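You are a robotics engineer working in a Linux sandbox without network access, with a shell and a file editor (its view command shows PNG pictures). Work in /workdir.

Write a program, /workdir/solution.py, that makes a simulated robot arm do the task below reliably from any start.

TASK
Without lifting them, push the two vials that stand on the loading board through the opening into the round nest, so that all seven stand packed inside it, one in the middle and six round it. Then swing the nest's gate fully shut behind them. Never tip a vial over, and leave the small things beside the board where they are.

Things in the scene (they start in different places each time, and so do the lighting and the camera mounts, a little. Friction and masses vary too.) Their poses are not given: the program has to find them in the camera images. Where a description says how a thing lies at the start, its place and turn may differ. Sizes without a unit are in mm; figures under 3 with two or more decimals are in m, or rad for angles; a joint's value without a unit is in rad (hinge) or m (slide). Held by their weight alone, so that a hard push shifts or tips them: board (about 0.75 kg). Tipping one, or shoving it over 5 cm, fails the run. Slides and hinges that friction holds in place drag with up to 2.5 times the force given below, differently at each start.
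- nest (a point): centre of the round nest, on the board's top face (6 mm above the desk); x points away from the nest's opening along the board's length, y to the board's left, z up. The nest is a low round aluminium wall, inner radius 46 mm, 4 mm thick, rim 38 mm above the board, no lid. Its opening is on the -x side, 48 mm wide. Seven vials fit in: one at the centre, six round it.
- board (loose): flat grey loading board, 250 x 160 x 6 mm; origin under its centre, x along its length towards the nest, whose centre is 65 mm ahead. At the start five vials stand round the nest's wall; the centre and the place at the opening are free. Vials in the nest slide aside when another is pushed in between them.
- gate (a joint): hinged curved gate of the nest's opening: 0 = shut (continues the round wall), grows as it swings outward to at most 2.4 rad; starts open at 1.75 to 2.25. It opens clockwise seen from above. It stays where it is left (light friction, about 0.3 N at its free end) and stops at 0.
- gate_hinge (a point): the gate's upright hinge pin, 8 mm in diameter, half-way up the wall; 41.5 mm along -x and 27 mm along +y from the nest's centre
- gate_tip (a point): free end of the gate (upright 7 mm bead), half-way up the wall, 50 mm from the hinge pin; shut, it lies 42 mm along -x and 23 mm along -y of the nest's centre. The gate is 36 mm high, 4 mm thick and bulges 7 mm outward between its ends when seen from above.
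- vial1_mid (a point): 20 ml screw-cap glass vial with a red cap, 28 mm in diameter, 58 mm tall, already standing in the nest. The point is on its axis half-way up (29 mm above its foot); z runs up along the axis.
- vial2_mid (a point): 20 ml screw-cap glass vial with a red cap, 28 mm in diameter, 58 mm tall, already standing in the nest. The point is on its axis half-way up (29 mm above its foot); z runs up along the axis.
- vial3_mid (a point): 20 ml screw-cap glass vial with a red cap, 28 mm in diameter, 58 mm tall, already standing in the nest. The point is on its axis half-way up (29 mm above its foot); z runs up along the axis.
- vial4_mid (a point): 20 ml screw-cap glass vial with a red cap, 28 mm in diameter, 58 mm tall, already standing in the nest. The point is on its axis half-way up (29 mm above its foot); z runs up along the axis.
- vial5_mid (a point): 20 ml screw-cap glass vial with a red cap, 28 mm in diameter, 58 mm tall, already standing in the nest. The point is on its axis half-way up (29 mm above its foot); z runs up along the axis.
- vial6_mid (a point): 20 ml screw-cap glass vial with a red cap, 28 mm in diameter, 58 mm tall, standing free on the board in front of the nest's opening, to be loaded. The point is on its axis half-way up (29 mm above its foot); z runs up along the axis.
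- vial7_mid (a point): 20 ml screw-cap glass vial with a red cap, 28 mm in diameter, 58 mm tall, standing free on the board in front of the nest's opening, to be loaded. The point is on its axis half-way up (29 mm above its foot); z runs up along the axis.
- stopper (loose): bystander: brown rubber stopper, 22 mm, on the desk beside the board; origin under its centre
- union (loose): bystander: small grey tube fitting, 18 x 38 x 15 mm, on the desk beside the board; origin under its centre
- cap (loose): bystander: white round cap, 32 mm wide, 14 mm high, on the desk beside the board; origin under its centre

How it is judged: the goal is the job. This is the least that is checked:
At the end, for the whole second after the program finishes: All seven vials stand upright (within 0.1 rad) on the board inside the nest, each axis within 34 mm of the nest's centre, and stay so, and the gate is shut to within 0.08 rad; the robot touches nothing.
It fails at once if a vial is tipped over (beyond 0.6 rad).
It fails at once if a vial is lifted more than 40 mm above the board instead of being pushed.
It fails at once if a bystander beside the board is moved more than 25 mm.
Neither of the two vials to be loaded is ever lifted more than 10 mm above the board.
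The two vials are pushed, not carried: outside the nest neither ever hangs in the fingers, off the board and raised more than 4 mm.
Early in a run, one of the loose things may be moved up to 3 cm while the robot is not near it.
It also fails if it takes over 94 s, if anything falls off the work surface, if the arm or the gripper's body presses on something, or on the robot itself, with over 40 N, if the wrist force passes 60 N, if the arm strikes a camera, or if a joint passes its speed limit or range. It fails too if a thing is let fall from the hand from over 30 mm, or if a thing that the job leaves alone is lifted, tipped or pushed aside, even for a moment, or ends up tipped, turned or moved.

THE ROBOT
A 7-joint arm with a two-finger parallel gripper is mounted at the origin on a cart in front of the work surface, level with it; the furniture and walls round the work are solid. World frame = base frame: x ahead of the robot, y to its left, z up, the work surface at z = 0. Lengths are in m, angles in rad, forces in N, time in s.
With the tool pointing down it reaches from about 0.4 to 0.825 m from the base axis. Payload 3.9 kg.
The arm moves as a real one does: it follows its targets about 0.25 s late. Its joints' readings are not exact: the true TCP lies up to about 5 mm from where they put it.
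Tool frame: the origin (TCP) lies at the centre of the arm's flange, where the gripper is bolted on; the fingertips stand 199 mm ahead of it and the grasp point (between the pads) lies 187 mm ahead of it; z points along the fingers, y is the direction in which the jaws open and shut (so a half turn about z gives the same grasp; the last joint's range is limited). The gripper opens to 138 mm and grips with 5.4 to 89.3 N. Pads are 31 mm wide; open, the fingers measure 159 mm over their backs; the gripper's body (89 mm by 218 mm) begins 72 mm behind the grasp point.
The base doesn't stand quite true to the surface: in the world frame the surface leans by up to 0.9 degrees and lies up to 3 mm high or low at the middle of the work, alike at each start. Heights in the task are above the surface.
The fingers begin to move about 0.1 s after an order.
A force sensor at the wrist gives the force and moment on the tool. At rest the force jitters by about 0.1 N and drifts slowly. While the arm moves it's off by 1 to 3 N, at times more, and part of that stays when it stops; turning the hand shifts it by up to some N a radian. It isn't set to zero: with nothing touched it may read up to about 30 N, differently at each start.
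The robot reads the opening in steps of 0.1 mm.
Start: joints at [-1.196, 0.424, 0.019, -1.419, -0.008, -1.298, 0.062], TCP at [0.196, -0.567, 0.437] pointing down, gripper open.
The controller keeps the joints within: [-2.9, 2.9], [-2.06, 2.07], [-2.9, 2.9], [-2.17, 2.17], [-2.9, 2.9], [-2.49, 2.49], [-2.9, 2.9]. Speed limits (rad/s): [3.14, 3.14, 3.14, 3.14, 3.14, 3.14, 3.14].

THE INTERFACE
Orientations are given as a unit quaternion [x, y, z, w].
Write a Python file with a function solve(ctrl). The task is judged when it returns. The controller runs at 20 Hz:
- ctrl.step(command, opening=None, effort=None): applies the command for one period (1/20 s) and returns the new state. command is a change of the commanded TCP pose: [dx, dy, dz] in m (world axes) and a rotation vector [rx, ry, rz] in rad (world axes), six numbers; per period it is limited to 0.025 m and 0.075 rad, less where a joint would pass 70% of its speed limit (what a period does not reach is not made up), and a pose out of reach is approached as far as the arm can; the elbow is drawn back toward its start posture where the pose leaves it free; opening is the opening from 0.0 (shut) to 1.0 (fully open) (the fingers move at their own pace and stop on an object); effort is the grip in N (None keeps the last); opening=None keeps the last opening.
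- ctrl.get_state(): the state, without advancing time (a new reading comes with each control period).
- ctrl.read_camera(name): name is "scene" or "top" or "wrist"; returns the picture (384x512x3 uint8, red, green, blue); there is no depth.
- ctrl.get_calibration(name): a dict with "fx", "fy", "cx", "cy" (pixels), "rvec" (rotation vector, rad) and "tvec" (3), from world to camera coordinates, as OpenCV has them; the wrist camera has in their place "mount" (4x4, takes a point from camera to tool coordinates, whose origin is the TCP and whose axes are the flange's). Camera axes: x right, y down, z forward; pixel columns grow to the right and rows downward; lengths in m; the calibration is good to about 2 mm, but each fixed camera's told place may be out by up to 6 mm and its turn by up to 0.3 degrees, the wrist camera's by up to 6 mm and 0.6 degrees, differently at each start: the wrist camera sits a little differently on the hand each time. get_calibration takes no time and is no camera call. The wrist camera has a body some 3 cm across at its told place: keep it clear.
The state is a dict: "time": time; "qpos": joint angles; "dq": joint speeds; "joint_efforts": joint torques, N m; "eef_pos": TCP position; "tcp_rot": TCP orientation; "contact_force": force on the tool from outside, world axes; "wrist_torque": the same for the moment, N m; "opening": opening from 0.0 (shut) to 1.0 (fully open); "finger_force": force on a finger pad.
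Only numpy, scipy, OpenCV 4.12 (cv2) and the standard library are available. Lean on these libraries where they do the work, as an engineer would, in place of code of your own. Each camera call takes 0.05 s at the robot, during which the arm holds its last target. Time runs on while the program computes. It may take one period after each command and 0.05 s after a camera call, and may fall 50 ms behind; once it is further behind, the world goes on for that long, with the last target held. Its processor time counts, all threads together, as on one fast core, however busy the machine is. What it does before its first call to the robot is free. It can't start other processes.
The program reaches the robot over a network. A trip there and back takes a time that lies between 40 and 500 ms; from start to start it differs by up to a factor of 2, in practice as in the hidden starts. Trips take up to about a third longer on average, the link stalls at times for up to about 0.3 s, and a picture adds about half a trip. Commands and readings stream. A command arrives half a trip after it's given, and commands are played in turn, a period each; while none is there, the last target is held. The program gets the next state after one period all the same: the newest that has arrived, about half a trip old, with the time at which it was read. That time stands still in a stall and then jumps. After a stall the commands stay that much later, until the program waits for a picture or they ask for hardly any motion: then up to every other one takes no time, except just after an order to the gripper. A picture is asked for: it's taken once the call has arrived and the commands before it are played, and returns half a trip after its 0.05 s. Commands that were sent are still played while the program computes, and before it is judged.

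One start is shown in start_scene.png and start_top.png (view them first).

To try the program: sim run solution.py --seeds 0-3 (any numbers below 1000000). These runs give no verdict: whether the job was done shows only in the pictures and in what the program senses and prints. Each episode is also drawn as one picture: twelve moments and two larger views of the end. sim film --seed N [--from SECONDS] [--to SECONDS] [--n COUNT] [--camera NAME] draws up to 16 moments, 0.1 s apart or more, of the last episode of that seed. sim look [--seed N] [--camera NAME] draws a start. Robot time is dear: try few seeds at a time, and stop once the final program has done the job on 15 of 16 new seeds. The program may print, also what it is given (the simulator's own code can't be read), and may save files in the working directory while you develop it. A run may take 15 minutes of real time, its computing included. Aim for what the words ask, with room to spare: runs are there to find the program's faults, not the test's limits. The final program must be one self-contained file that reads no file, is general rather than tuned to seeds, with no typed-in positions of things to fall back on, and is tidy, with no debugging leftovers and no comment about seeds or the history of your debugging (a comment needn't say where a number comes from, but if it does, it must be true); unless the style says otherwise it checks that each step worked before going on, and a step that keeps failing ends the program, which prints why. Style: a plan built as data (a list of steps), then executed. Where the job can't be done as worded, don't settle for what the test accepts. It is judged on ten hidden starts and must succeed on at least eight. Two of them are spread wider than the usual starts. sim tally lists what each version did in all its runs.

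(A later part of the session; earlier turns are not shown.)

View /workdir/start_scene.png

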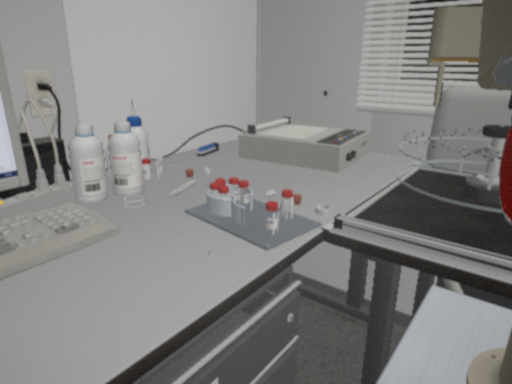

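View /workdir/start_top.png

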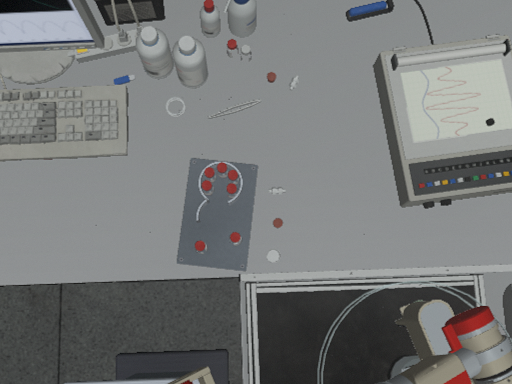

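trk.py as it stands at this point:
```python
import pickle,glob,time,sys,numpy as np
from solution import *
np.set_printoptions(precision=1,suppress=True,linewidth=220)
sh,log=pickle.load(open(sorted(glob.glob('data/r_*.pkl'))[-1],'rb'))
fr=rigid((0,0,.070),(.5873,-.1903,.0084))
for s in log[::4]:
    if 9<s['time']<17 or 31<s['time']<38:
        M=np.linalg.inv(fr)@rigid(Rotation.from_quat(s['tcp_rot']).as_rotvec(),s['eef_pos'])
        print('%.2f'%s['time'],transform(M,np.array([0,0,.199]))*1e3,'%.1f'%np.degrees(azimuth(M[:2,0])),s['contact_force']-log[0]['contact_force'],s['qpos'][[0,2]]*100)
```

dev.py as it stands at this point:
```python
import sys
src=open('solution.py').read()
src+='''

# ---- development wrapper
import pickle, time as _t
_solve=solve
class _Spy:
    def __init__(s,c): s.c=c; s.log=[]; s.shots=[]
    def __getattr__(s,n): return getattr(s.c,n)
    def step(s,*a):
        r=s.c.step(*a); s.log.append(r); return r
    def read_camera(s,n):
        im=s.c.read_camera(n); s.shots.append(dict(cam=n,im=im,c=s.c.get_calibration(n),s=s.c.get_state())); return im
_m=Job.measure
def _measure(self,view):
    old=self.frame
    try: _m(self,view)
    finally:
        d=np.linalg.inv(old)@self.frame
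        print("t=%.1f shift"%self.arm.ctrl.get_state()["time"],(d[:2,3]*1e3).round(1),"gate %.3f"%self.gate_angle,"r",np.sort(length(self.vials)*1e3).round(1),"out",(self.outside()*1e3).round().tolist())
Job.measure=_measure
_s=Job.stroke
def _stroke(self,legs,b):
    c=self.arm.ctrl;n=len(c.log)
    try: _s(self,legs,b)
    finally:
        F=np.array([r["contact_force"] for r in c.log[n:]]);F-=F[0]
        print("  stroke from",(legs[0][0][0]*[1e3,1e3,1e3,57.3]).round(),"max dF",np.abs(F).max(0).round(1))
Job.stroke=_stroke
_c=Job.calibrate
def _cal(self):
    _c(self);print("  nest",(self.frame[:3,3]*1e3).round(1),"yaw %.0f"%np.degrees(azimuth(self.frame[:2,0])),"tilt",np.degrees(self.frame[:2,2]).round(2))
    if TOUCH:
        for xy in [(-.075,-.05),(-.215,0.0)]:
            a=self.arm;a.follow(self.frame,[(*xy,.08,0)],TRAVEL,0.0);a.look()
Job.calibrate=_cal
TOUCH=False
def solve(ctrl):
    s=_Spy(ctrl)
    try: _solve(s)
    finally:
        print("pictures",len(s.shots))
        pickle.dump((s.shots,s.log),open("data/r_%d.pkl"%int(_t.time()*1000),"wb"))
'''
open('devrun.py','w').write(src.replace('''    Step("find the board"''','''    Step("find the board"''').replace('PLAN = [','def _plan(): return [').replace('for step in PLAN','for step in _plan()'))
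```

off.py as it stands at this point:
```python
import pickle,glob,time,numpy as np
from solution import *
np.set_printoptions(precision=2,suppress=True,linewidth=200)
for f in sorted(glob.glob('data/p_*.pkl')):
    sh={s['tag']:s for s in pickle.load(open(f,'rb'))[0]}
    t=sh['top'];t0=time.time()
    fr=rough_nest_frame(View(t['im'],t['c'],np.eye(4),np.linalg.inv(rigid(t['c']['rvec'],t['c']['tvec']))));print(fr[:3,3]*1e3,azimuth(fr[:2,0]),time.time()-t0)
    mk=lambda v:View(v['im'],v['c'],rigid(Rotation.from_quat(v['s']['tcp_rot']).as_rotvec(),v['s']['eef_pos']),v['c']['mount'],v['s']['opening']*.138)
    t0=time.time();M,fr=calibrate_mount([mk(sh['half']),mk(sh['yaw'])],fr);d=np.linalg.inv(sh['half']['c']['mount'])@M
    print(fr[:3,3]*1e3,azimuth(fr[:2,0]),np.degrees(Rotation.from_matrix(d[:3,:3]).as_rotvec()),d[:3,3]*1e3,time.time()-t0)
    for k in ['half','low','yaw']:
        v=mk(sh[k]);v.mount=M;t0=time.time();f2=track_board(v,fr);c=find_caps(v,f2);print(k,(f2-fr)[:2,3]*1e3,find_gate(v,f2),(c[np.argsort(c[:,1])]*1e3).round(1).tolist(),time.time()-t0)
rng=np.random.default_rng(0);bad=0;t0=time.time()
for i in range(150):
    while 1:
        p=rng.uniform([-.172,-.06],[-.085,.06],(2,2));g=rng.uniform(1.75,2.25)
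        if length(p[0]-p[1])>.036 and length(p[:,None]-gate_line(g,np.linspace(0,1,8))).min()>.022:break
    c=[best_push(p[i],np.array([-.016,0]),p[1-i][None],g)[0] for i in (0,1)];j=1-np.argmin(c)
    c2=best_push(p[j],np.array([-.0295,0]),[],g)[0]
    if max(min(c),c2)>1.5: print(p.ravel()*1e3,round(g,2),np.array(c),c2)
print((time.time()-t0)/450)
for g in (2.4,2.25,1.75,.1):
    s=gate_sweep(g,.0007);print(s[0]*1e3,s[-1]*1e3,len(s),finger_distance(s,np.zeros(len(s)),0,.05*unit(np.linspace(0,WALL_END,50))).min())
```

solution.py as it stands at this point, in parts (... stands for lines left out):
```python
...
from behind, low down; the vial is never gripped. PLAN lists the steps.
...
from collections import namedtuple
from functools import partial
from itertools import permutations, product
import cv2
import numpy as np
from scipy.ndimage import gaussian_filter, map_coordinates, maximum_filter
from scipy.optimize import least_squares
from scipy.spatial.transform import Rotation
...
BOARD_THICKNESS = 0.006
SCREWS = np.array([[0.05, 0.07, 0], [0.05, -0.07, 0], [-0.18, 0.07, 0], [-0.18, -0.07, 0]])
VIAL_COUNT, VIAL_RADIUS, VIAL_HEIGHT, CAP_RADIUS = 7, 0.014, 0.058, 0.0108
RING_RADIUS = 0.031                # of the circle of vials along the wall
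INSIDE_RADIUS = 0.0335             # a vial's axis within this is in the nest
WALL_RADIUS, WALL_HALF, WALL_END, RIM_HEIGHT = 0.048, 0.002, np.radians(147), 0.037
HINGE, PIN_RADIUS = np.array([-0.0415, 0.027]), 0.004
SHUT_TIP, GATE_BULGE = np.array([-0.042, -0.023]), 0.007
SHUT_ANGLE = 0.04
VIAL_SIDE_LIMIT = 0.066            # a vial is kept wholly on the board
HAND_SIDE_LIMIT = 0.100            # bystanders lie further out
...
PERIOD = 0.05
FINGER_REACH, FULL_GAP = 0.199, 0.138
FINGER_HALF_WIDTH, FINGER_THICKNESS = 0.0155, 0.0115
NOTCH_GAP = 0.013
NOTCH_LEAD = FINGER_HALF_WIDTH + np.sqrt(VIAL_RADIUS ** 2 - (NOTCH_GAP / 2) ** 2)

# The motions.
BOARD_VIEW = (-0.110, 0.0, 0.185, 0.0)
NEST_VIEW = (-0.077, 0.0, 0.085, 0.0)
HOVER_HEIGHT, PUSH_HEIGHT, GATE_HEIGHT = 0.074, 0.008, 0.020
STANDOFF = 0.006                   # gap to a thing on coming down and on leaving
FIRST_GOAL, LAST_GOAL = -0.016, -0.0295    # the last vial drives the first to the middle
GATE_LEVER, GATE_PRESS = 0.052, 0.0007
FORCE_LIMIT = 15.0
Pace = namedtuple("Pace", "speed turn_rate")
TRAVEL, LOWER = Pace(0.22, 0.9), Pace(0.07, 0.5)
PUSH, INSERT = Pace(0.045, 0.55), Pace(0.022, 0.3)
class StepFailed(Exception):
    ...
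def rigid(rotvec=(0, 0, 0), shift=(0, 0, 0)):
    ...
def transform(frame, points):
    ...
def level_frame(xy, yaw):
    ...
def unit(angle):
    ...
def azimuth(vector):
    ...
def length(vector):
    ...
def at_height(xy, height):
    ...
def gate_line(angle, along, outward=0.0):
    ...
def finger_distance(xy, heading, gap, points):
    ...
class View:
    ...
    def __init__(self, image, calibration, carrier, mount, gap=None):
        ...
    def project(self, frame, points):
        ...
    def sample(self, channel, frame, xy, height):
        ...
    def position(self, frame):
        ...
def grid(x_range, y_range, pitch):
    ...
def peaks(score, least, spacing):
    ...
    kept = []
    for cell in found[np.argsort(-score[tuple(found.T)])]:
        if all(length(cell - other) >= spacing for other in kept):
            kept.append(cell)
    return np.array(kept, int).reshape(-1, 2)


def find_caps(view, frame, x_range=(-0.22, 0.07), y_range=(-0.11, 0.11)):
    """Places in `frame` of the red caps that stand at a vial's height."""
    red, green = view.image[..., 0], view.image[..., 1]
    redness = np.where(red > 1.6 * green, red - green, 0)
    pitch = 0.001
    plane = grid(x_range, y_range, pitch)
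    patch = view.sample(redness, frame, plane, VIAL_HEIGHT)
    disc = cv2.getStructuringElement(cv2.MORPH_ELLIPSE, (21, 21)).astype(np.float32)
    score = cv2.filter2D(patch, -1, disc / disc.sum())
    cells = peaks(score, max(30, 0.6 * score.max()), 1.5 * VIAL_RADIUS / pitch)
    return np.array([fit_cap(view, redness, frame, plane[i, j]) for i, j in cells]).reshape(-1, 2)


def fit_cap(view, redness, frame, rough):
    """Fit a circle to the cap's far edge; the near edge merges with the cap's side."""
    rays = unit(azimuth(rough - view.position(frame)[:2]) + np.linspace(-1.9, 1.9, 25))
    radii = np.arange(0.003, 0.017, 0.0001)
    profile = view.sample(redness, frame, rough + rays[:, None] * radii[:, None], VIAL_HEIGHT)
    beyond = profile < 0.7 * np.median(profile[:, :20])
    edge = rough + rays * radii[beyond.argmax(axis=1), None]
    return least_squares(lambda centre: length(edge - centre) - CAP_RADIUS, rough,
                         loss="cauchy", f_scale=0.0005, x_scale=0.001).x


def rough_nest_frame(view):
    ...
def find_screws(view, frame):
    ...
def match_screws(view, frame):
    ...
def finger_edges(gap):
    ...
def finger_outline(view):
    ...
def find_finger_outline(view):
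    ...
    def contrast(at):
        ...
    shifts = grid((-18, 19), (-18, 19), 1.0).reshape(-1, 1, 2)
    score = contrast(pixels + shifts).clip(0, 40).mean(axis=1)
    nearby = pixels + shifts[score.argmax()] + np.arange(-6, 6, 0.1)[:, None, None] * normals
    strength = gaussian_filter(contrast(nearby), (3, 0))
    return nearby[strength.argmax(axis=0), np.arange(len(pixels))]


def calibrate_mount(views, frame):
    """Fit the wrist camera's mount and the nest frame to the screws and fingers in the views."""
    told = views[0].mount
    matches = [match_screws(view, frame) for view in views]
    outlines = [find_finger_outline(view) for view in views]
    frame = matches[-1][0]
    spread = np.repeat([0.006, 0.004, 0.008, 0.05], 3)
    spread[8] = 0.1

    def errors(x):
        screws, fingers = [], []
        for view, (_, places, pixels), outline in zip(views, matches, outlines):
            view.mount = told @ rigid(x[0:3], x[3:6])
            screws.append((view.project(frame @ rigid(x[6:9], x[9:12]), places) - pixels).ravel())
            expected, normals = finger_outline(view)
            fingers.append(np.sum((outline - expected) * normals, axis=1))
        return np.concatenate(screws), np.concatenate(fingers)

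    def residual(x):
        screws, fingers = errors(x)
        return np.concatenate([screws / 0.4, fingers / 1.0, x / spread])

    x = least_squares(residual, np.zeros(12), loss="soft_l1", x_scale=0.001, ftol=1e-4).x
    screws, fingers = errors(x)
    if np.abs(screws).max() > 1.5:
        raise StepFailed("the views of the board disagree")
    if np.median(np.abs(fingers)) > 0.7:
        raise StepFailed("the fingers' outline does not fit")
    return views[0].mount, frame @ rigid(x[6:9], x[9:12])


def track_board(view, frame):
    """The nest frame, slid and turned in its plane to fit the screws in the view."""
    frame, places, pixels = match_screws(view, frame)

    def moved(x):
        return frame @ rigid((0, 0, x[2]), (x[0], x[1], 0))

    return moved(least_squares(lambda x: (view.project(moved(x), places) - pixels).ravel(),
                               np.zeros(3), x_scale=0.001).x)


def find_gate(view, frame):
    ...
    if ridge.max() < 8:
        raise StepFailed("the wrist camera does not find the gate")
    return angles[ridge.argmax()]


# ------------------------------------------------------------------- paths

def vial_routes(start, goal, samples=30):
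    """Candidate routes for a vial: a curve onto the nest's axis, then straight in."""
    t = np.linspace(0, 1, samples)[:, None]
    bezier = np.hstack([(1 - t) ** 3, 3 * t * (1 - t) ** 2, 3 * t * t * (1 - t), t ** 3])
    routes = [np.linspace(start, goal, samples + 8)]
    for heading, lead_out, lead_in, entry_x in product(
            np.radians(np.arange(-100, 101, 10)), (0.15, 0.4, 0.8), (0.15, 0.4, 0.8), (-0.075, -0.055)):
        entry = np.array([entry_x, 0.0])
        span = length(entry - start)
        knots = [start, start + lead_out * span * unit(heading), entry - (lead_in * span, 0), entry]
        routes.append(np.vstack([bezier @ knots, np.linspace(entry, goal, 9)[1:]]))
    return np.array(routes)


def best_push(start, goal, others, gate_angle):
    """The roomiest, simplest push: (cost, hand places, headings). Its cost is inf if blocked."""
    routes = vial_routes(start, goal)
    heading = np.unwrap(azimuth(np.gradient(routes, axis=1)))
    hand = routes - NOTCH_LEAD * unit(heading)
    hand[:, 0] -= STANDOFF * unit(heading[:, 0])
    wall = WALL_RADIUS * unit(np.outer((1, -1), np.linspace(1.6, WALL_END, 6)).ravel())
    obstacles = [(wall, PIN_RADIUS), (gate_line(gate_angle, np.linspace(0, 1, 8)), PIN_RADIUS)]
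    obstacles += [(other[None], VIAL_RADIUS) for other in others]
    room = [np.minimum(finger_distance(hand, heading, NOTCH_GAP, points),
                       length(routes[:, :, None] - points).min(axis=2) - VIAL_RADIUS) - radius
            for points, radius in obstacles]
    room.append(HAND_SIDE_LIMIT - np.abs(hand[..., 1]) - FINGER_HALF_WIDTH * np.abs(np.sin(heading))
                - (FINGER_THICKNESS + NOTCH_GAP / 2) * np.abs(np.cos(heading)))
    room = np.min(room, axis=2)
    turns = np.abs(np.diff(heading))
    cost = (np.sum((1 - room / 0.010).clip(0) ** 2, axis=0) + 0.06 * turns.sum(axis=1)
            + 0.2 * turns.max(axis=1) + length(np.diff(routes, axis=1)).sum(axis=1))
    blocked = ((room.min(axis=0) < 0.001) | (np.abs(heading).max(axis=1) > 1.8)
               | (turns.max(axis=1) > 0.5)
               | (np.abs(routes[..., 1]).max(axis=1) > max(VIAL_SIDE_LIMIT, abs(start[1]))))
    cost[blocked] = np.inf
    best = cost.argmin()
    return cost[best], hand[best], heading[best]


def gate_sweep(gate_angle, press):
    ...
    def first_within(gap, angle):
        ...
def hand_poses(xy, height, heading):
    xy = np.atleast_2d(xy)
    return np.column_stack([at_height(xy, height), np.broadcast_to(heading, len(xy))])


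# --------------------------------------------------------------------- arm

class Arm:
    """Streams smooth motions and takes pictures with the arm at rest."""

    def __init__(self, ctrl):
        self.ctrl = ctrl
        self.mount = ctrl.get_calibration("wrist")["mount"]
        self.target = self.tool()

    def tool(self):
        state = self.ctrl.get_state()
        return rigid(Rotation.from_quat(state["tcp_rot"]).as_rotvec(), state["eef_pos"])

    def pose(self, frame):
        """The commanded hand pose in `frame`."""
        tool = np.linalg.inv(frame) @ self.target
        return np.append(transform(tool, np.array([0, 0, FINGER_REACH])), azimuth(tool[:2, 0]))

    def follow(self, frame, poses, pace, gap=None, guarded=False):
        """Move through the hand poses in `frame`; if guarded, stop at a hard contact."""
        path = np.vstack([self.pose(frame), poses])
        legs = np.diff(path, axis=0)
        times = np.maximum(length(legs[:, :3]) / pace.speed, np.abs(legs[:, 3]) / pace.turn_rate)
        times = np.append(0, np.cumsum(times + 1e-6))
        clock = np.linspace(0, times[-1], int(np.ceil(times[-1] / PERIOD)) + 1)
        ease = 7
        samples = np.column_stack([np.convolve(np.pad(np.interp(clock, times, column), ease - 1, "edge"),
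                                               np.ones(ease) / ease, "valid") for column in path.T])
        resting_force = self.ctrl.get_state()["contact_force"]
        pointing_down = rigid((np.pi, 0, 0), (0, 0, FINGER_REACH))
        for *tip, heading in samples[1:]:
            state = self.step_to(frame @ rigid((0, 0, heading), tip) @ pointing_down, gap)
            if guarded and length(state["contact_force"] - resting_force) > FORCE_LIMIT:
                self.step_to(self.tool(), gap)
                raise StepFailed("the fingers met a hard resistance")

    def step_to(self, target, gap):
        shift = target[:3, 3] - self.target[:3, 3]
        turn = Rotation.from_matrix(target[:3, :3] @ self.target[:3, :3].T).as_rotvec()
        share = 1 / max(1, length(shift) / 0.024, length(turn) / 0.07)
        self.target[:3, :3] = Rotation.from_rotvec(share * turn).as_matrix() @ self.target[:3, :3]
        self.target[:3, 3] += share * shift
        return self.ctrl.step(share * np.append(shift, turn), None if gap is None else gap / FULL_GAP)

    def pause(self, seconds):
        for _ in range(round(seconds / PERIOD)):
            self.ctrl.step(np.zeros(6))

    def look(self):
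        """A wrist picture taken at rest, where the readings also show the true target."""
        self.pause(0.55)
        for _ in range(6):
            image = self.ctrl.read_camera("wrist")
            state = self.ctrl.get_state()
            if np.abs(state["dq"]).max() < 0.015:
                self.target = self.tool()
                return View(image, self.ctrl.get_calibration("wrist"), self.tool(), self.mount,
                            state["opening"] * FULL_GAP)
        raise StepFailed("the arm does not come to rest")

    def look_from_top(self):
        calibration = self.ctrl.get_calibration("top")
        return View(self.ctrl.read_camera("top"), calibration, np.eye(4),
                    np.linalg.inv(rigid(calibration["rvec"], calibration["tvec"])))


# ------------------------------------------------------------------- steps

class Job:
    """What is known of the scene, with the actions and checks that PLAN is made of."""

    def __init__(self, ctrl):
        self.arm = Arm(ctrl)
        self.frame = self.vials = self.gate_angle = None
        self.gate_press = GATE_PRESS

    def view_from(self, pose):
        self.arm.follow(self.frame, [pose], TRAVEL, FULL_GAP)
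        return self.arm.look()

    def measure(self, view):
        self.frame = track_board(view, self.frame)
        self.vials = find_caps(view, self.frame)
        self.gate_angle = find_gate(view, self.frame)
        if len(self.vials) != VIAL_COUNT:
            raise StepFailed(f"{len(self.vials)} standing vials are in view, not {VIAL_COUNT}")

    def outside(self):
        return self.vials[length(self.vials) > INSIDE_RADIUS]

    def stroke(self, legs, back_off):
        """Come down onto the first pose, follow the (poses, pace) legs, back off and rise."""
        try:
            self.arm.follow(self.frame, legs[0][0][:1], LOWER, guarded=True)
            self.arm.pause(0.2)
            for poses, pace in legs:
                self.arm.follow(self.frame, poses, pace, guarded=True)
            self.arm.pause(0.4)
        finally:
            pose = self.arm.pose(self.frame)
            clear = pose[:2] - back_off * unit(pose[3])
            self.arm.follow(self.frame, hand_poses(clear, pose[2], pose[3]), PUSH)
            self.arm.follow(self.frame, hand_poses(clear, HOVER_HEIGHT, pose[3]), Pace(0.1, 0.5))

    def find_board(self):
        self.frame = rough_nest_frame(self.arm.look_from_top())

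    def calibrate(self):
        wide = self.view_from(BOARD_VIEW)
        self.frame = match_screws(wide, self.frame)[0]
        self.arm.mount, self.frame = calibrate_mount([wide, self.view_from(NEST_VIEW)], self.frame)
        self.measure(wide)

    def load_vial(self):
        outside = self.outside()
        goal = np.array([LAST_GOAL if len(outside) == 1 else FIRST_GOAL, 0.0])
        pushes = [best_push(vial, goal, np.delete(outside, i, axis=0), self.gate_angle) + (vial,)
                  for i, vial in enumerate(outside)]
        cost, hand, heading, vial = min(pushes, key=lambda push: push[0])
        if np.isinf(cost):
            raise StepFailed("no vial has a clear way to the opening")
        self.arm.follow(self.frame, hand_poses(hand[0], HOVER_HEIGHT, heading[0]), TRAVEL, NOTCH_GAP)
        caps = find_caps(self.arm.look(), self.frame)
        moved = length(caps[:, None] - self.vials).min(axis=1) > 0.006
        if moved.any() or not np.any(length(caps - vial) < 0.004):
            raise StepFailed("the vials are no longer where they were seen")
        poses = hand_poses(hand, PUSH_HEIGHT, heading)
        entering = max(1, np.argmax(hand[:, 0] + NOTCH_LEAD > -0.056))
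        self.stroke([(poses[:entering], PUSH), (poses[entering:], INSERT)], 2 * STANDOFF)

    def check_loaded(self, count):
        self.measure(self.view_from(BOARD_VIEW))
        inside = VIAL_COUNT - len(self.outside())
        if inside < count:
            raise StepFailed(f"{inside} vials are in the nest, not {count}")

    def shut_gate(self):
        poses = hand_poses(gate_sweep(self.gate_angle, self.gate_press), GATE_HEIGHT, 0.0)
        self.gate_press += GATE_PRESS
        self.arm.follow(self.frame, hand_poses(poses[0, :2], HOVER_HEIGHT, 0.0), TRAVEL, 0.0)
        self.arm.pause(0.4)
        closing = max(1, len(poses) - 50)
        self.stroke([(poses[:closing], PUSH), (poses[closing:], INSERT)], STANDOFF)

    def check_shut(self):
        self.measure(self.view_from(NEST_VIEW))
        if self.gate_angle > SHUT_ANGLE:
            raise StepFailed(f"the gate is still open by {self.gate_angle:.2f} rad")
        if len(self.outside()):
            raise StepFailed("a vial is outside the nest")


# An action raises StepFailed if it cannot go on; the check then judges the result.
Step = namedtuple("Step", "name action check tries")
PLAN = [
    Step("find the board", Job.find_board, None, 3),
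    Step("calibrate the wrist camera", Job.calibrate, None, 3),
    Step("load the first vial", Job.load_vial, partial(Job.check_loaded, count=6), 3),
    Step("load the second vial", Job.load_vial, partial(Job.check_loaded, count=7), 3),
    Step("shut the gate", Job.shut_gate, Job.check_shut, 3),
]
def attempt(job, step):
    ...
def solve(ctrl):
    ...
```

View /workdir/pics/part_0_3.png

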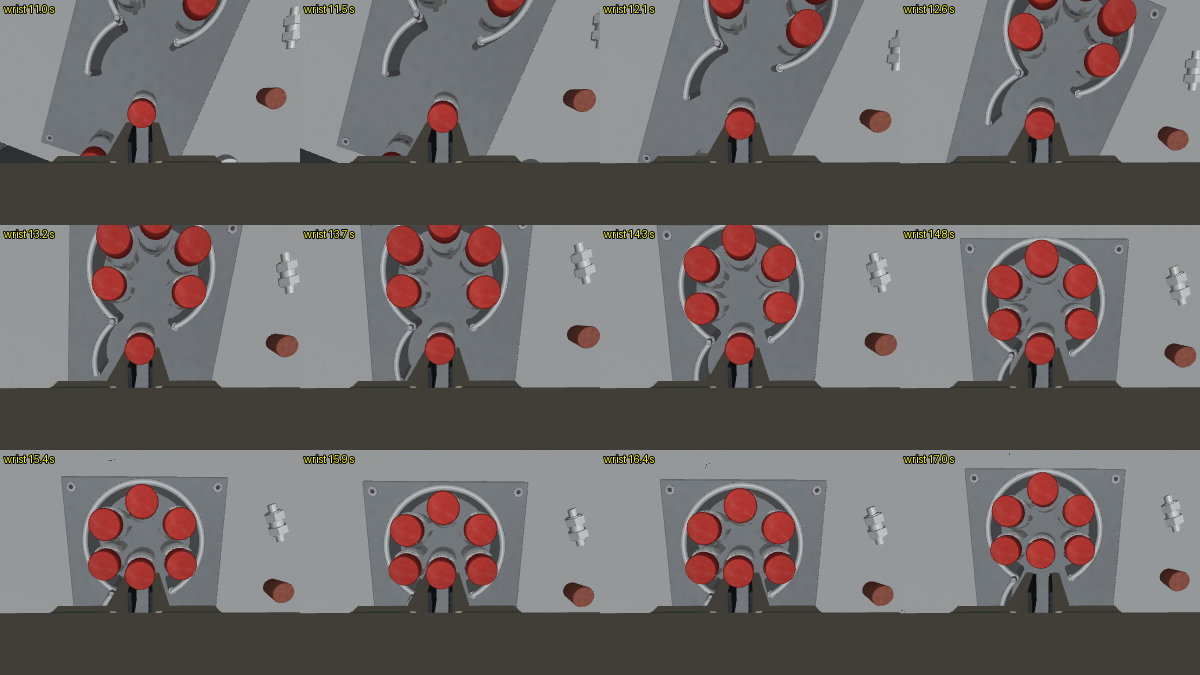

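```bash
cd /workdir; cat > ed.py <<'E'
s=open('solution.py').read()
def rep(a,b):
    global s
    assert s.count(a)==1,a
    s=s.replace(a,b)
def between(a,b,new):
    global s
    i=s.index(a);j=s.index(b,i);s=s[:i]+new+s[j:]
rep("0.074, 0.008, 0.020","0.074, 0.009, 0.020")
between("def find_caps","def fit_cap",'''def find_caps(view, frame, x_range=(-0.22, 0.07), y_range=(-0.11, 0.11)):
    """Places in `frame` of the red caps, wholly in the picture, at a vial's height."""
    red, green = view.image[..., 0], view.image[..., 1]
    redness = red - green
    pitch = 0.001
    plane = grid(x_range, y_range, pitch)
    patch = view.sample(redness * (red > 2.2 * green), frame, plane, VIAL_HEIGHT)
    disc = cv2.getStructuringElement(cv2.MORPH_ELLIPSE, (21, 21)).astype(np.float32)
    score = cv2.filter2D(patch, -1, disc / disc.sum())
    caps = []
    for i, j in peaks(score, max(30, 0.6 * score.max()), 1.5 * VIAL_RADIUS / pitch):
        surround = plane[i, j] + VIAL_RADIUS * unit(np.linspace(0, 2 * np.pi, 12))
        if view.sample(np.ones_like(red), frame, surround[None], VIAL_HEIGHT).all():
            caps.append(fit_cap(view, redness, frame, plane[i, j]))
    return np.array(caps).reshape(-1, 2)


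''')
between("def calibrate_mount","def track_board",'''def calibrate_mount(wide, near, frame):
    """Fit the wrist camera's mount and the nest frame to the screws and fingers in two views.

    The unknowns are the mount's turn and shift, the frame's turn and shift, and
    how far the arm's readings were off in the wide view against the near one.
    """
    views, told = (wide, near), near.mount
    matches = [match_screws(view, frame) for view in views]
    outlines = [find_finger_outline(view) for view in views]
    frame = matches[1][0]
    spread = np.array([0.005] * 3 + [0.004] * 3 + [0.008, 0.008, 0.1] + [0.05] * 3 + [0.0015] * 2)

    def errors(x):
        board = frame @ rigid(x[6:9], x[9:12])
        boards = (board @ rigid(shift=(*x[12:14], 0)), board)
        screws, fingers = [], []
        for view, seen_board, (_, places, pixels), outline in zip(views, boards, matches, outlines):
            view.mount = told @ rigid(x[0:3], x[3:6])
            screws.append((view.project(seen_board, places) - pixels).ravel())
            expected, normals = finger_outline(view)
            fingers.append(np.sum((outline - expected) * normals, axis=1))
        return np.concatenate(screws), np.concatenate(fingers)

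    def residual(x):
        screws, fingers = errors(x)
        return np.concatenate([screws / 0.3, fingers / 1.0, x / spread])

    x = least_squares(residual, np.zeros(len(spread)), loss="soft_l1", x_scale=0.001, ftol=1e-5).x
    screws, fingers = errors(x)
    if np.abs(screws).max() > 1.5 or length(x[12:14]) > 0.005:
        raise StepFailed("the two views of the board disagree")
    if np.median(np.abs(fingers)) > 0.7:
        raise StepFailed("the fingers' outline does not fit")
    return near.mount, frame @ rigid(x[6:9], x[9:12])


''')
between("def vial_routes","    hand = routes",'''def vial_routes(start, goal):
    """Candidate routes onto the nest's axis and straight in: vial places and hand headings.

    They are smooth curves and, for tight layouts, straight legs joined by turns on the spot.
    """
    t = np.linspace(0, 1, 32)[:, None]
    bezier = np.hstack([(1 - t) ** 3, 3 * t * (1 - t) ** 2, 3 * t * t * (1 - t), t ** 3])
    curves, doglegs = [np.linspace(start, goal, 40)], []
    for heading, entry_x in product(np.radians(np.arange(-100, 101, 10)), (-0.075, -0.055)):
        entry = np.array([entry_x, 0.0])
        for lead_out, lead_in in product(np.array([0.15, 0.4, 0.8]) * length(entry - start), repeat=2):
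            knots = [start, start + lead_out * unit(heading), entry - (lead_in, 0), entry]
            curves.append(np.vstack([bezier @ knots, np.linspace(entry, goal, 9)[1:]]))
        for lead_out in (0.01, 0.02, 0.03, 0.045, 0.06):
            via = start + lead_out * unit(heading)
            onward = azimuth(entry - via)
            knots = np.array([(*start, heading), (*via, heading), (*via, onward),
                              (*entry, onward), (*entry, 0), (*goal, 0)])
            doglegs.append(np.linspace(knots[:-1], knots[1:], 8, axis=1).reshape(-1, 3))
    curves, doglegs = np.array(curves), np.array(doglegs)
    return (np.vstack([curves, doglegs[..., :2]]),
            np.vstack([np.unwrap(azimuth(np.gradient(curves, axis=1))), doglegs[..., 2]]))


def best_push(start, goal, others, gate_angle):
    """The roomiest, simplest push: (cost, hand places, headings). Its cost is inf if blocked."""
    routes, heading = vial_routes(start, goal)
''')
between("    def look(self)","    def look_from_top",'''    def look(self):
        """A wrist picture taken at rest, where the readings also show the true target."""
        self.pause(1.0)
        before = self.ctrl.get_state()
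        deadline = before["time"] + 5.0
        while before["time"] < deadline:
            image = self.ctrl.read_camera("wrist")
            state = self.ctrl.get_state()
            if state["time"] - before["time"] < 0.2:
                continue
            if length(state["eef_pos"] - before["eef_pos"]) < 0.0006 and np.abs(state["dq"]).max() < 0.01:
                self.target = self.tool()
                return View(image, self.ctrl.get_calibration("wrist"), self.tool(), self.mount,
                            state["opening"] * FULL_GAP)
            before = state
        raise StepFailed("the arm does not come to rest")

''')
rep('''calibrate_mount([wide, self.view_from(NEST_VIEW)], self.frame)
        self.measure(wide)
''','''calibrate_mount(wide, self.view_from(NEST_VIEW), self.frame)
        self.measure(wide)
''')
between("        caps = find_caps(self.arm.look()","        poses = hand_poses(hand, PUSH",'''        self.align_with(vial)
''')
rep('''    def stroke(self''','''    def align_with(self, vial):
        """From close above, confirm the layout and shift the frame onto the vial as seen."""
        caps = find_caps(self.arm.look(), self.frame)
        offsets = [cap - vial for cap in caps if length(cap - vial) < 0.006]
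        if not offsets or length((caps - offsets[0])[:, None] - self.vials).min(axis=1).max() > 0.005:
            raise StepFailed("the vials are no longer where they were seen")
        self.frame = self.frame @ rigid(shift=(*offsets[0], 0))

    def stroke(self''')
rep('''    def shut_gate(self):
''','''    def measure_nest(self):
        self.measure(self.view_from(NEST_VIEW))

    def shut_gate(self):
''')
rep('''        self.measure(self.view_from(NEST_VIEW))
        if self.gate''','''        self.measure_nest()
        if self.gate''')
rep('''    Step("shut the gate"''','''    Step("measure the gate from close by", Job.measure_nest, None, 3),
    Step("shut the gate"''')
open('solution.py','w').write(s)

s=open('dev.py').read()
between("    if TOUCH:","Job.calibrate=_cal","    global JOB; JOB=self\n")
rep("TOUCH=False",'''_a=Job.align_with
def _al(self,v):
    o=self.frame;_a(self,v);print("  align",((np.linalg.inv(o)@self.frame)[:2,3]*1e3).round(1))
Job.align_with=_al
_l=Arm.look
def _lk(self):
    o=self.target.copy();v=_l(self);SY.append(((self.target-o)[:3,3]*1e3).round(1).tolist());return v
Arm.look=_lk
SY=[]
def touch():
    a=JOB.arm;f=JOB.frame
    for xy in [(-.085,0),(-.17,0)]:
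        a.follow(f,[(*xy,.08,0)],TRAVEL,0.0);a.follow(f,[(*xy,.007,0)],LOWER);a.pause(1.2);F=a.ctrl.get_state()["contact_force"]
        for z in np.arange(.007,-.008,-.00015):
            s=a.step_to(f@rigid((0,0,0),(*xy,z))@rigid((np.pi,0,0),(0,0,FINGER_REACH)),None)
            if s["contact_force"][2]-F[2]>2.5: break
        print("  touch at",xy,"height %.1f"%(1e3*transform(np.linalg.inv(f)@a.tool(),np.array([0,0,FINGER_REACH]))[2]),"cmd %.1f"%(z*1e3))
        a.follow(f,[(*xy,.08,0)],LOWER)''')
rep("    try: _solve(s)\n","    SY.clear()\n    try:\n        _solve(s)\n        if TOUCH: touch()\n")
rep('print("pictures",len(s.shots))','print("pictures",len(s.shots),"sync",SY)')
rep("open('devrun.py','w').write(src","open('devrun.py','w').write('TOUCH=%s\\n'%(len(sys.argv)>1)+src")
open('dev.py','w').write(s)
E
python3 ed.py; sed -i "s/calibrate_mount(\[mk(sh\['half'\]),mk(sh\['yaw'\])\],fr)/calibrate_mount(mk(sh['half']),mk(sh['yaw']),fr)/" off.py; python3 off.py; python3 dev.py t; sim run devrun.py --seeds 0-2
```

```text
[ 607.63 -138.38    6.  ] -0.3342563672830474 0.13605880737304688
[ 604.7  -136.66    7.35] -0.32263774521930905 [-0.08 -0.14 -0.27] [-1.68 -4.78 -1.99] 0.2683227062225342
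half [ 0.57 -0.24] 2.065000000000002 [[-95.9, -29.8], [-13.6, -26.9], [16.5, -26.1], [31.0, 0.3], [16.4, 26.6], [-13.4, 27.7]] 0.11458945274353027
low [ 0.37 -0.3 ] 2.065000000000002 [[-13.6, -26.9], [16.5, -25.9], [31.1, 0.3], [16.5, 26.7], [-13.2, 27.7]] 0.10895538330078125
yaw [-0.01  0.01] 2.060000000000002 [[-95.3, -29.4], [-13.4, -26.5], [16.6, -25.6], [31.0, 0.6], [-159.2, 23.9], [16.5, 26.9], [-13.3, 28.0]] 0.10928654670715332
[ 584.29 -198.68    6.  ] 0.08144838928444642 0.10651755332946777
[ 586.34 -191.48    8.09] 0.06908892041829087 [-0.    0.08  0.13] [-1.13 -0.88  2.56] 0.2586507797241211
half [0.61 0.02] 1.7900000000000018 [[-13.0, -27.9], [16.5, -25.9], [-103.8, -16.5], [30.9, 0.4], [15.8, 26.1], [-13.7, 27.8]] 0.11120367050170898
low [ 0.5  -0.14] 1.7900000000000018 [[-12.8, -27.9], [16.5, -25.9], [30.9, 0.3], [15.8, 25.9], [-13.5, 27.7]] 0.10795831680297852
yaw [-0.01 -0.01] 1.7900000000000018 [[-12.6, -27.6], [16.6, -25.4], [-103.4, -16.3], [31.0, 0.7], [-151.1, 11.3], [15.8, 26.3], [-13.4, 27.9]] 0.1220407485961914
[-138.62   59.67  -86.67   22.27] 2.08 [inf inf] 1.1592140372067403
[-110.87   53.26 -160.97   43.77] 1.78 [ inf 0.83] inf
[ -98.82   -1.62 -130.59  -29.01] 1.83 [1.54  inf] 0.7135569709280625
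[-105.69   13.7  -143.8    26.07] 1.99 [1.71  inf] 0.7174552314594117
[-127.1     2.03  -94.66  -15.99] 2.17 [inf inf] 0.6790467678396588
[-87.88  17.35 -92.91 -24.46] 1.96 [inf inf] 0.6959071024634763
[-142.22   18.64  -90.63   22.18] 1.93 [inf inf] inf
0.06293850156995985
[-46.91  78.72] [-64.69 -19.19] 514 0.024219588276812944
[-57.32  76.53] [-64.69 -19.19] 473 0.027323003048178904
[-82.69  58.74] [-64.69 -19.19] 352 0.032149526397670325
[-74.9  -12.86] [-64.69 -19.19] 46 0.03350172061181329
seed 0: ran (65.63 s, 1.02 s of it while the program computed)
  peaks (forces smoothed over 0.04 s; joint_speed as a share of its limit): {'wrist_N': 8.38, 'joint_speed': 0.26}
  printed:
    t=8.4 shift [-0.4  1.1] gate 2.145 r [ 29.8  30.9  30.9  31.   31.3 146.4 157.1] out [[-151.0, 45.0], [-145.0, -18.0]]
      nest [ 609.  -312.7    9.9] yaw -22 tilt [-0.22  0.11]
      align [ 0.1 -1.2]
      stroke from [-179.  -23.    9.   10.] max dF [1.5 1.1 1.6]
    t=22.5 shift [0.1 1.2] gate 2.145 r [ 16.6  29.7  30.8  30.9  31.   31.3 157.2] out [[-151.0, 45.0]]
      align [ 0.1 -1. ]
      stroke from [-180.   62.    9.  -30.] max dF [1.5 1.4 2. ]
    t=35.8 shift [-0.  1.] gate 2.145 r [ 4.4 29.7 30.9 31.  31.  31.3 31.5] out []
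    t=38.0 shift [ 0.1 -0.7] gate 2.150 r [ 4.  30.  30.7 30.7 30.8 30.9 31.4] out []
      stroke from [-64.  74.  20.   0.] max dF [2.9 6.1 1.3]
    t=47.5 shift [0.1 0. ] gate -0.005 r [ 4.1 29.9 30.7 30.8 30.8 31.  31.4] out []
    Done: seven vials in the nest, the furthest 31.4 mm from its centre; gate at -0.005 rad.
      touch at (-0.085, 0) height -1.9 cmd -3.6
      touch at (-0.17, 0) height -2.4 cmd -4.1
    pictures 17 sync [[-3.1, -0.2, 9.0], [-0.0, -0.2, 0.0], [-1.0, 0.6, 0.4], [0.9, -0.4, -0.3], [0.3, -0.2, -0.8], [-0.2, 0.0, 0.7], [0.3, 0.4, 0.0], [-0.4, -0.6, 0.1]]
seed 1: ran (66.23 s, 0.93 s of it while the program computed)
  peaks (forces smoothed over 0.04 s; joint_speed as a share of its limit): {'wrist_N': 9.85, 'joint_speed': 0.27}
  printed:
    t=8.2 shift [-0.2  0.7] gate 1.895 r [ 30.8  30.8  30.8  31.   31.6 155.3 160.5] out [[-147.0, 51.0], [-156.0, -37.0]]
      nest [586.9 -57.4   7.1] yaw 21 tilt [0.05 0.25]
      align [ 0.1 -1.2]
      stroke from [-188.  -49.    9.   20.] max dF [1.5 1.5 1.4]
    t=23.5 shift [-0.3  1.3] gate 1.895 r [ 16.4  30.8  30.9  31.1  31.2  31.5 155.1] out [[-147.0, 51.0]]
      align [ 0.4 -0.8]
      stroke from [-178.   64.    9.  -23.] max dF [2.  1.4 1. ]
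    t=36.8 shift [-0.4  0.8] gate 1.890 r [ 4.3 30.9 30.9 31.1 31.2 31.3 31.5] out []
    t=38.9 shift [ 0.4 -0.6] gate 1.895 r [ 4.  30.9 30.9 31.  31.  31.2 31.4] out []
      stroke from [-78.  64.  20.   0.] max dF [1.7 4.8 1.9]
    t=48.1 shift [ 0.1 -0.1] gate 0.000 r [ 4.  30.9 31.  31.  31.  31.2 31.4] out []
    Done: seven vials in the nest, the furthest 31.4 mm from its centre; gate at 0.000 rad.
      touch at (-0.085, 0) height -2.1 cmd -4.1
      touch at (-0.17, 0) height -2.4 cmd -3.9
    pictures 15 sync [[-3.2, -0.3, 9.0], [0.2, 0.0, -0.0], [-1.3, 0.4, 0.4], [1.4, -0.5, -0.1], [-0.0, 0.1, -0.2], [-0.1, -0.0, 0.1], [-0.0, 0.0, -0.0], [-0.0, -0.2, 0.0]]
seed 2: ran (75.14 s, 1.21 s of it while the program computed)
  peaks (forces smoothed over 0.04 s; joint_speed as a share of its limit): {'wrist_N': 11.73, 'joint_speed': 0.29}
  printed:
    t=9.2 shift [-0.4  0.5] gate 2.060 r [ 30.2  30.7  30.7  30.8  31.1 100.1 161.2] out [[-96.0, -30.0], [-160.0, 24.0]]
      nest [ 605.  -136.4    8.1] yaw -18 tilt [-0.25  0.27]
      align [ 0.2 -0.3]
      stroke from [-121.  -52.    9.   40.] max dF [1.1 1.4 1.7]
    t=23.9 shift [-0.1  0.5] gate 2.060 r [ 17.4  30.1  30.6  30.8  30.8  31.1 161.3] out [[-160.0, 24.0]]
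      align [-0.  -0.2]
      stroke from [-193.   29.    9.  -10.] max dF [2.1 1.3 1.7]
    t=37.6 shift [ 0.  -0.1] gate 2.060 r [ 4.  30.2 30.6 30.8 30.9 31.1 31.2] out []
    t=39.9 shift [ 0.2 -0.4] gate 2.070 r [ 3.8 29.9 30.5 30.7 30.8 30.9 31.2] out []
      stroke from [-70.  71.  20.   0.] max dF [3.1 2.6 2. ]
    t=49.8 shift [1.2 1.3] gate 0.040 r [ 3.7 29.9 30.6 30.7 30.8 30.9 31.2] out []
    shut the gate: the gate is still open by 0.04 rad
      stroke from [-73. -14.  20.   0.] max dF [2.1 1.3 1.6]
    t=57.1 shift [0.1 0. ] gate -0.010 r [ 3.7 29.9 30.6 30.7 30.8 30.9 31.2] out []
    Done: seven vials in the nest, the furthest 31.2 mm from its centre; gate at -0.010 rad.
      touch at (-0.085, 0) height -2.1 cmd -3.5
      touch at (-0.17, 0) height -2.4 cmd -3.8
    pictures 19 sync [[-3.2, -0.3, 9.0], [0.1, -0.1, 0.0], [0.0, 0.0, -0.0], [-0.2, -0.1, 0.0], [0.1, 0.1, -0.0], [-0.0, -0.0, -0.0], [0.0, -0.0, 0.0], [0.0, -0.0, 0.0], [0.5, -0.1, 0.4]]
seed 0 drawn, picture: /workdir/pics/film_9_0.png
seed 1 drawn, picture: /workdir/pics/film_9_1.png
seed 2 drawn, picture: /workdir/pics/film_9_2.png
3 run
```

```bash
cd /workdir; cat > trk.py <<'E'
import pickle,glob,time,sys,numpy as np
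from solution import *
np.set_printoptions(precision=1,suppress=True,linewidth=220)
for k in (-3,-2,-1):
  sh,log=pickle.load(open(sorted(glob.glob('data/r_*.pkl'))[k],'rb'))
  t=sh[0];fr=rough_nest_frame(View(t['im'],t['c'],np.eye(4),np.linalg.inv(rigid(t['c']['rvec'],t['c']['tvec']))))
  for p,y in [((.609,-.3127),-22),((.5869,-.0574),21),((.605,-.1364),-18)]:
    if length(fr[:2,3]-p)<.02: fr=rigid((0,0,np.radians(y)),(*p,.008));break
  print(p);F0=None
  for s in log[::3]:
    M=np.linalg.inv(fr)@rigid(Rotation.from_quat(s['tcp_rot']).as_rotvec(),s['eef_pos']);q=transform(M,np.array([0,0,.199]))*1e3
    if 39<s['time']<48 and q[2]<26:
        if F0 is None:F0=s['contact_force']
        print('%.2f'%s['time'],q,(s['contact_force']-F0)@fr[:3,:3])
E
python3 trk.py; sim film --seed 0 --from 40.5 --to 45.5 --n 16 --camera wrist
```

View /workdir/pics/part_0_0.png

```text
(0.5869, -0.0574)
41.39 [-77.8  63.6  25.5] [0. 0. 0.]
41.46 [-77.9  63.5  23.1] [-0.2 -0.2  0.5]
41.69 [-78.   63.2  19.7] [ 0.   0.4 -0.4]
41.83 [-78.3  63.   19.3] [ 0.2 -0.2 -0.3]
41.98 [-79.7  61.9  18.9] [ 0.6  0.1 -0.1]
42.13 [-83.1  57.3  18.3] [0.3 0.4 0.1]
42.28 [-86.1  52.3  18.1] [1.6 0.4 0.5]
42.44 [-88.6  47.4  18.1] [ 0.9  0.8 -0.4]
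42.57 [-90.3  44.1  18.1] [ 2.   3.8 -0.2]
42.73 [-96.   35.9  18.5] [0.3 0.6 0. ]
42.89 [-95.9  26.8  19.1] [-0.2  1.1 -1.6]
43.04 [-93.6  18.8  19.4] [ 0.3  0.5 -0.3]
43.20 [-91.7  11.4  19.4] [-0.   1.3 -0.8]
43.33 [-90.1   5.6  19.3] [-0.3  0.7 -1. ]
43.48 [-87.1  -1.4  19.3] [ 0.4  0.9 -0.2]
43.64 [-83.1  -6.9  19.3] [ 0.   0.3 -0.2]
43.77 [-80.6 -11.4  19.3] [-0.4 -0.4 -0.2]
43.94 [-77.7 -13.1  19.3] [-1.3 -1.2 -0.3]
44.07 [-76.4 -13.6  19.4] [-1.5 -1.7 -0.4]
44.23 [-73.9 -13.9  19.4] [-1.4 -0.9 -0.5]
44.40 [-71.3 -15.   19.3] [-1.3  0.2  0.3]
44.52 [-69.2 -16.   19.3] [-0.7  0.4  0.2]
44.70 [-66.6 -17.7  19.1] [-0.9  0.5 -1.4]
44.83 [-65.4 -18.7  19.1] [-0.5  0.1 -1.1]
44.98 [-64.8 -19.2  19.2] [-0.8 -0.  -0.9]
45.13 [-64.6 -19.4  19.2] [-0.7  0.2 -0.8]
45.29 [-64.6 -19.6  19.3] [-0.2  0.1 -0.5]
45.44 [-64.7 -20.3  19.3] [ 0.2 -0.2 -0.3]
45.58 [-64.3 -21.3  18.9] [ 0.3 -0.6 -0.3]
45.74 [-67.5 -20.2  18.3] [-0.3 -0.7 -1. ]
45.88 [-68.8 -19.4  23.3] [-0.  -0.3 -1.1]
(0.609, -0.3127)
40.60 [-64.2  72.4  23.7] [0. 0. 0.]
40.73 [-64.1  72.4  22.5] [ 0.  -0.5  0.6]
40.90 [-65.1  72.   21.5] [-0.  -0.4  0.8]
41.05 [-68.6  71.2  19.1] [ 0.1 -1.   0.4]
41.18 [-73.4  68.9  17.1] [-0.  -0.6 -0.1]
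41.33 [-77.   64.9  19.1] [ 0.4  0.4 -0.2]
41.50 [-81.3  58.8  20.8] [-0.   0.3 -0.6]
41.61 [-83.9  54.7  21.4] [ 1.1 -0.2  0.1]
41.79 [-87.6  47.8  21.7] [0.2 0.  0.4]
41.92 [-89.9  42.6  21.7] [ 1.1 -0.3  0.6]
42.08 [-91.9  36.5  21.6] [0.7 0.5 0.2]
42.25 [-92.8  30.5  21.5] [1.  0.3 0.7]
42.39 [-93.1  25.7  21.5] [-0.1  1.1  0.5]
42.55 [-93.8  16.2  21.5] [-0.1 -0.3  0.5]
42.68 [-95.2   9.2  23. ] [-0.3  0.5 -0.7]
42.85 [-88.9   0.8  23.7] [-0.1  0.4  0.6]
42.96 [-86.  -4.  23.] [-0.2 -0.  -0.1]
43.12 [-82.1  -9.3  22.1] [-0.5  0.1  0.4]
43.29 [-78.6 -14.5  21.7] [-0.1 -0.6  0.7]
43.45 [-77.2 -16.3  21.6] [-1.2 -1.   0.2]
43.58 [-75.6 -15.6  21.6] [-1.  -1.2  0.1]
43.75 [-73.2 -15.7  21.6] [-1.5 -1.1  0.7]
43.88 [-71.2 -16.6  21.6] [-0.6 -1.   0.5]
44.05 [-68.  -18.   21.7] [-0.5 -1.   0.6]
44.17 [-66.5 -18.9  21.6] [-0.6  0.1  0.2]
44.35 [-65.3 -20.   21.6] [-1.2 -0.4 -0.3]
44.50 [-64.8 -20.4  21.7] [-0.7 -0.1 -0. ]
44.65 [-64.6 -20.5  21.7] [-0.7 -0.5  0.1]
44.80 [-64.6 -20.6  21.7] [-0.9 -0.3  0.1]
44.95 [-64.3 -20.6  21.7] [-0.9 -0.  -0.1]
45.10 [-65.  -20.6  19.3] [ 0.4 -1.1 -0.5]
45.24 [-68.  -20.3  20.8] [-0.1 -1.2 -0. ]
45.35 [-69.1 -20.3  25.1] [ 0.2 -0.9  0. ]
(0.605, -0.1364)
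42.38 [-69.3  70.7  25.1] [0. 0. 0.]
42.53 [-69.3  70.6  21.4] [-0.5  0.5 -0. ]
42.67 [-69.3  70.6  20.2] [-0.4 -0.1  0.2]
42.85 [-70.8  69.7  19. ] [-0.6  0.1  0.1]
42.98 [-74.3  68.   16.7] [-0.5  0.  -0.2]
43.14 [-78.8  64.5  16.2] [-0.2  0.9 -0.3]
43.28 [-82.1  60.1  17.8] [-0.4  0.8 -0.4]
43.41 [-84.7  55.2  18.8] [ 0.4  2.  -0.6]
43.53 [-87.   50.6  19.3] [-0.4  1.2 -0.1]
43.75 [-90.5  42.3  19.6] [0.2 1.4 0.1]
43.80 [-91.2  40.4  19.6] [0.2 2.1 0.1]
44.00 [-93.1  33.5  19.5] [-0.4  0.7 -0.4]
44.18 [-93.1  24.9  19.5] [-0.5  0.7 -0.4]
44.33 [-92.5  19.6  19.4] [-1.2  1.6 -0.2]
44.49 [-91.9  14.8  19.4] [-1.1  1.8 -0.1]
44.65 [-91.4   7.6  19.4] [-1.6  1.2 -0.5]
44.77 [-92.    2.5  20. ] [-1.6  0.9 -0.8]
44.95 [-83.9  -4.2  21.5] [-1.4  0.3 -0.2]
45.05 [-80.8  -7.3  21.1] [-1.2  1.2  0.1]
45.25 [-77.3 -12.8  20. ] [-1.9  0.5 -0.1]
45.39 [-75.7 -16.1  19.8] [-1.6  1.1 -0.5]
45.49 [-74.6 -17.9  19.8] [-1.6 -0.5 -0.4]
45.70 [-72.2 -18.1  19.6] [-2.1 -0.9 -0.3]
45.85 [-69.5 -18.4  19.6] [-2.8 -1.  -0.3]
45.98 [-67.2 -18.4  19.7] [-2.  -1.  -0.5]
46.15 [-65.5 -18.9  19.7] [-1.8 -1.1 -0.6]
46.30 [-65.  -19.1  19.7] [-1.8 -1.1 -1.2]
46.44 [-64.8 -19.1  19.7] [-2. -1. -1.]
46.59 [-64.8 -19.1  19.7] [-1.8 -0.9 -1.2]
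46.68 [-64.8 -19.1  19.7] [-1.9 -0.7 -1.1]
46.89 [-65.4 -18.5  18. ] [-0.2  0.4 -0.7]
47.05 [-67.6 -18.2  20.6] [ 0.1  0.4 -0.1]
picture: /workdir/pics/part_1_0.png
```

```text
The path /workdir/pics/part_0_0.png does not exist. Please provide a valid path.
```

View /workdir/pics/part_1_0.png

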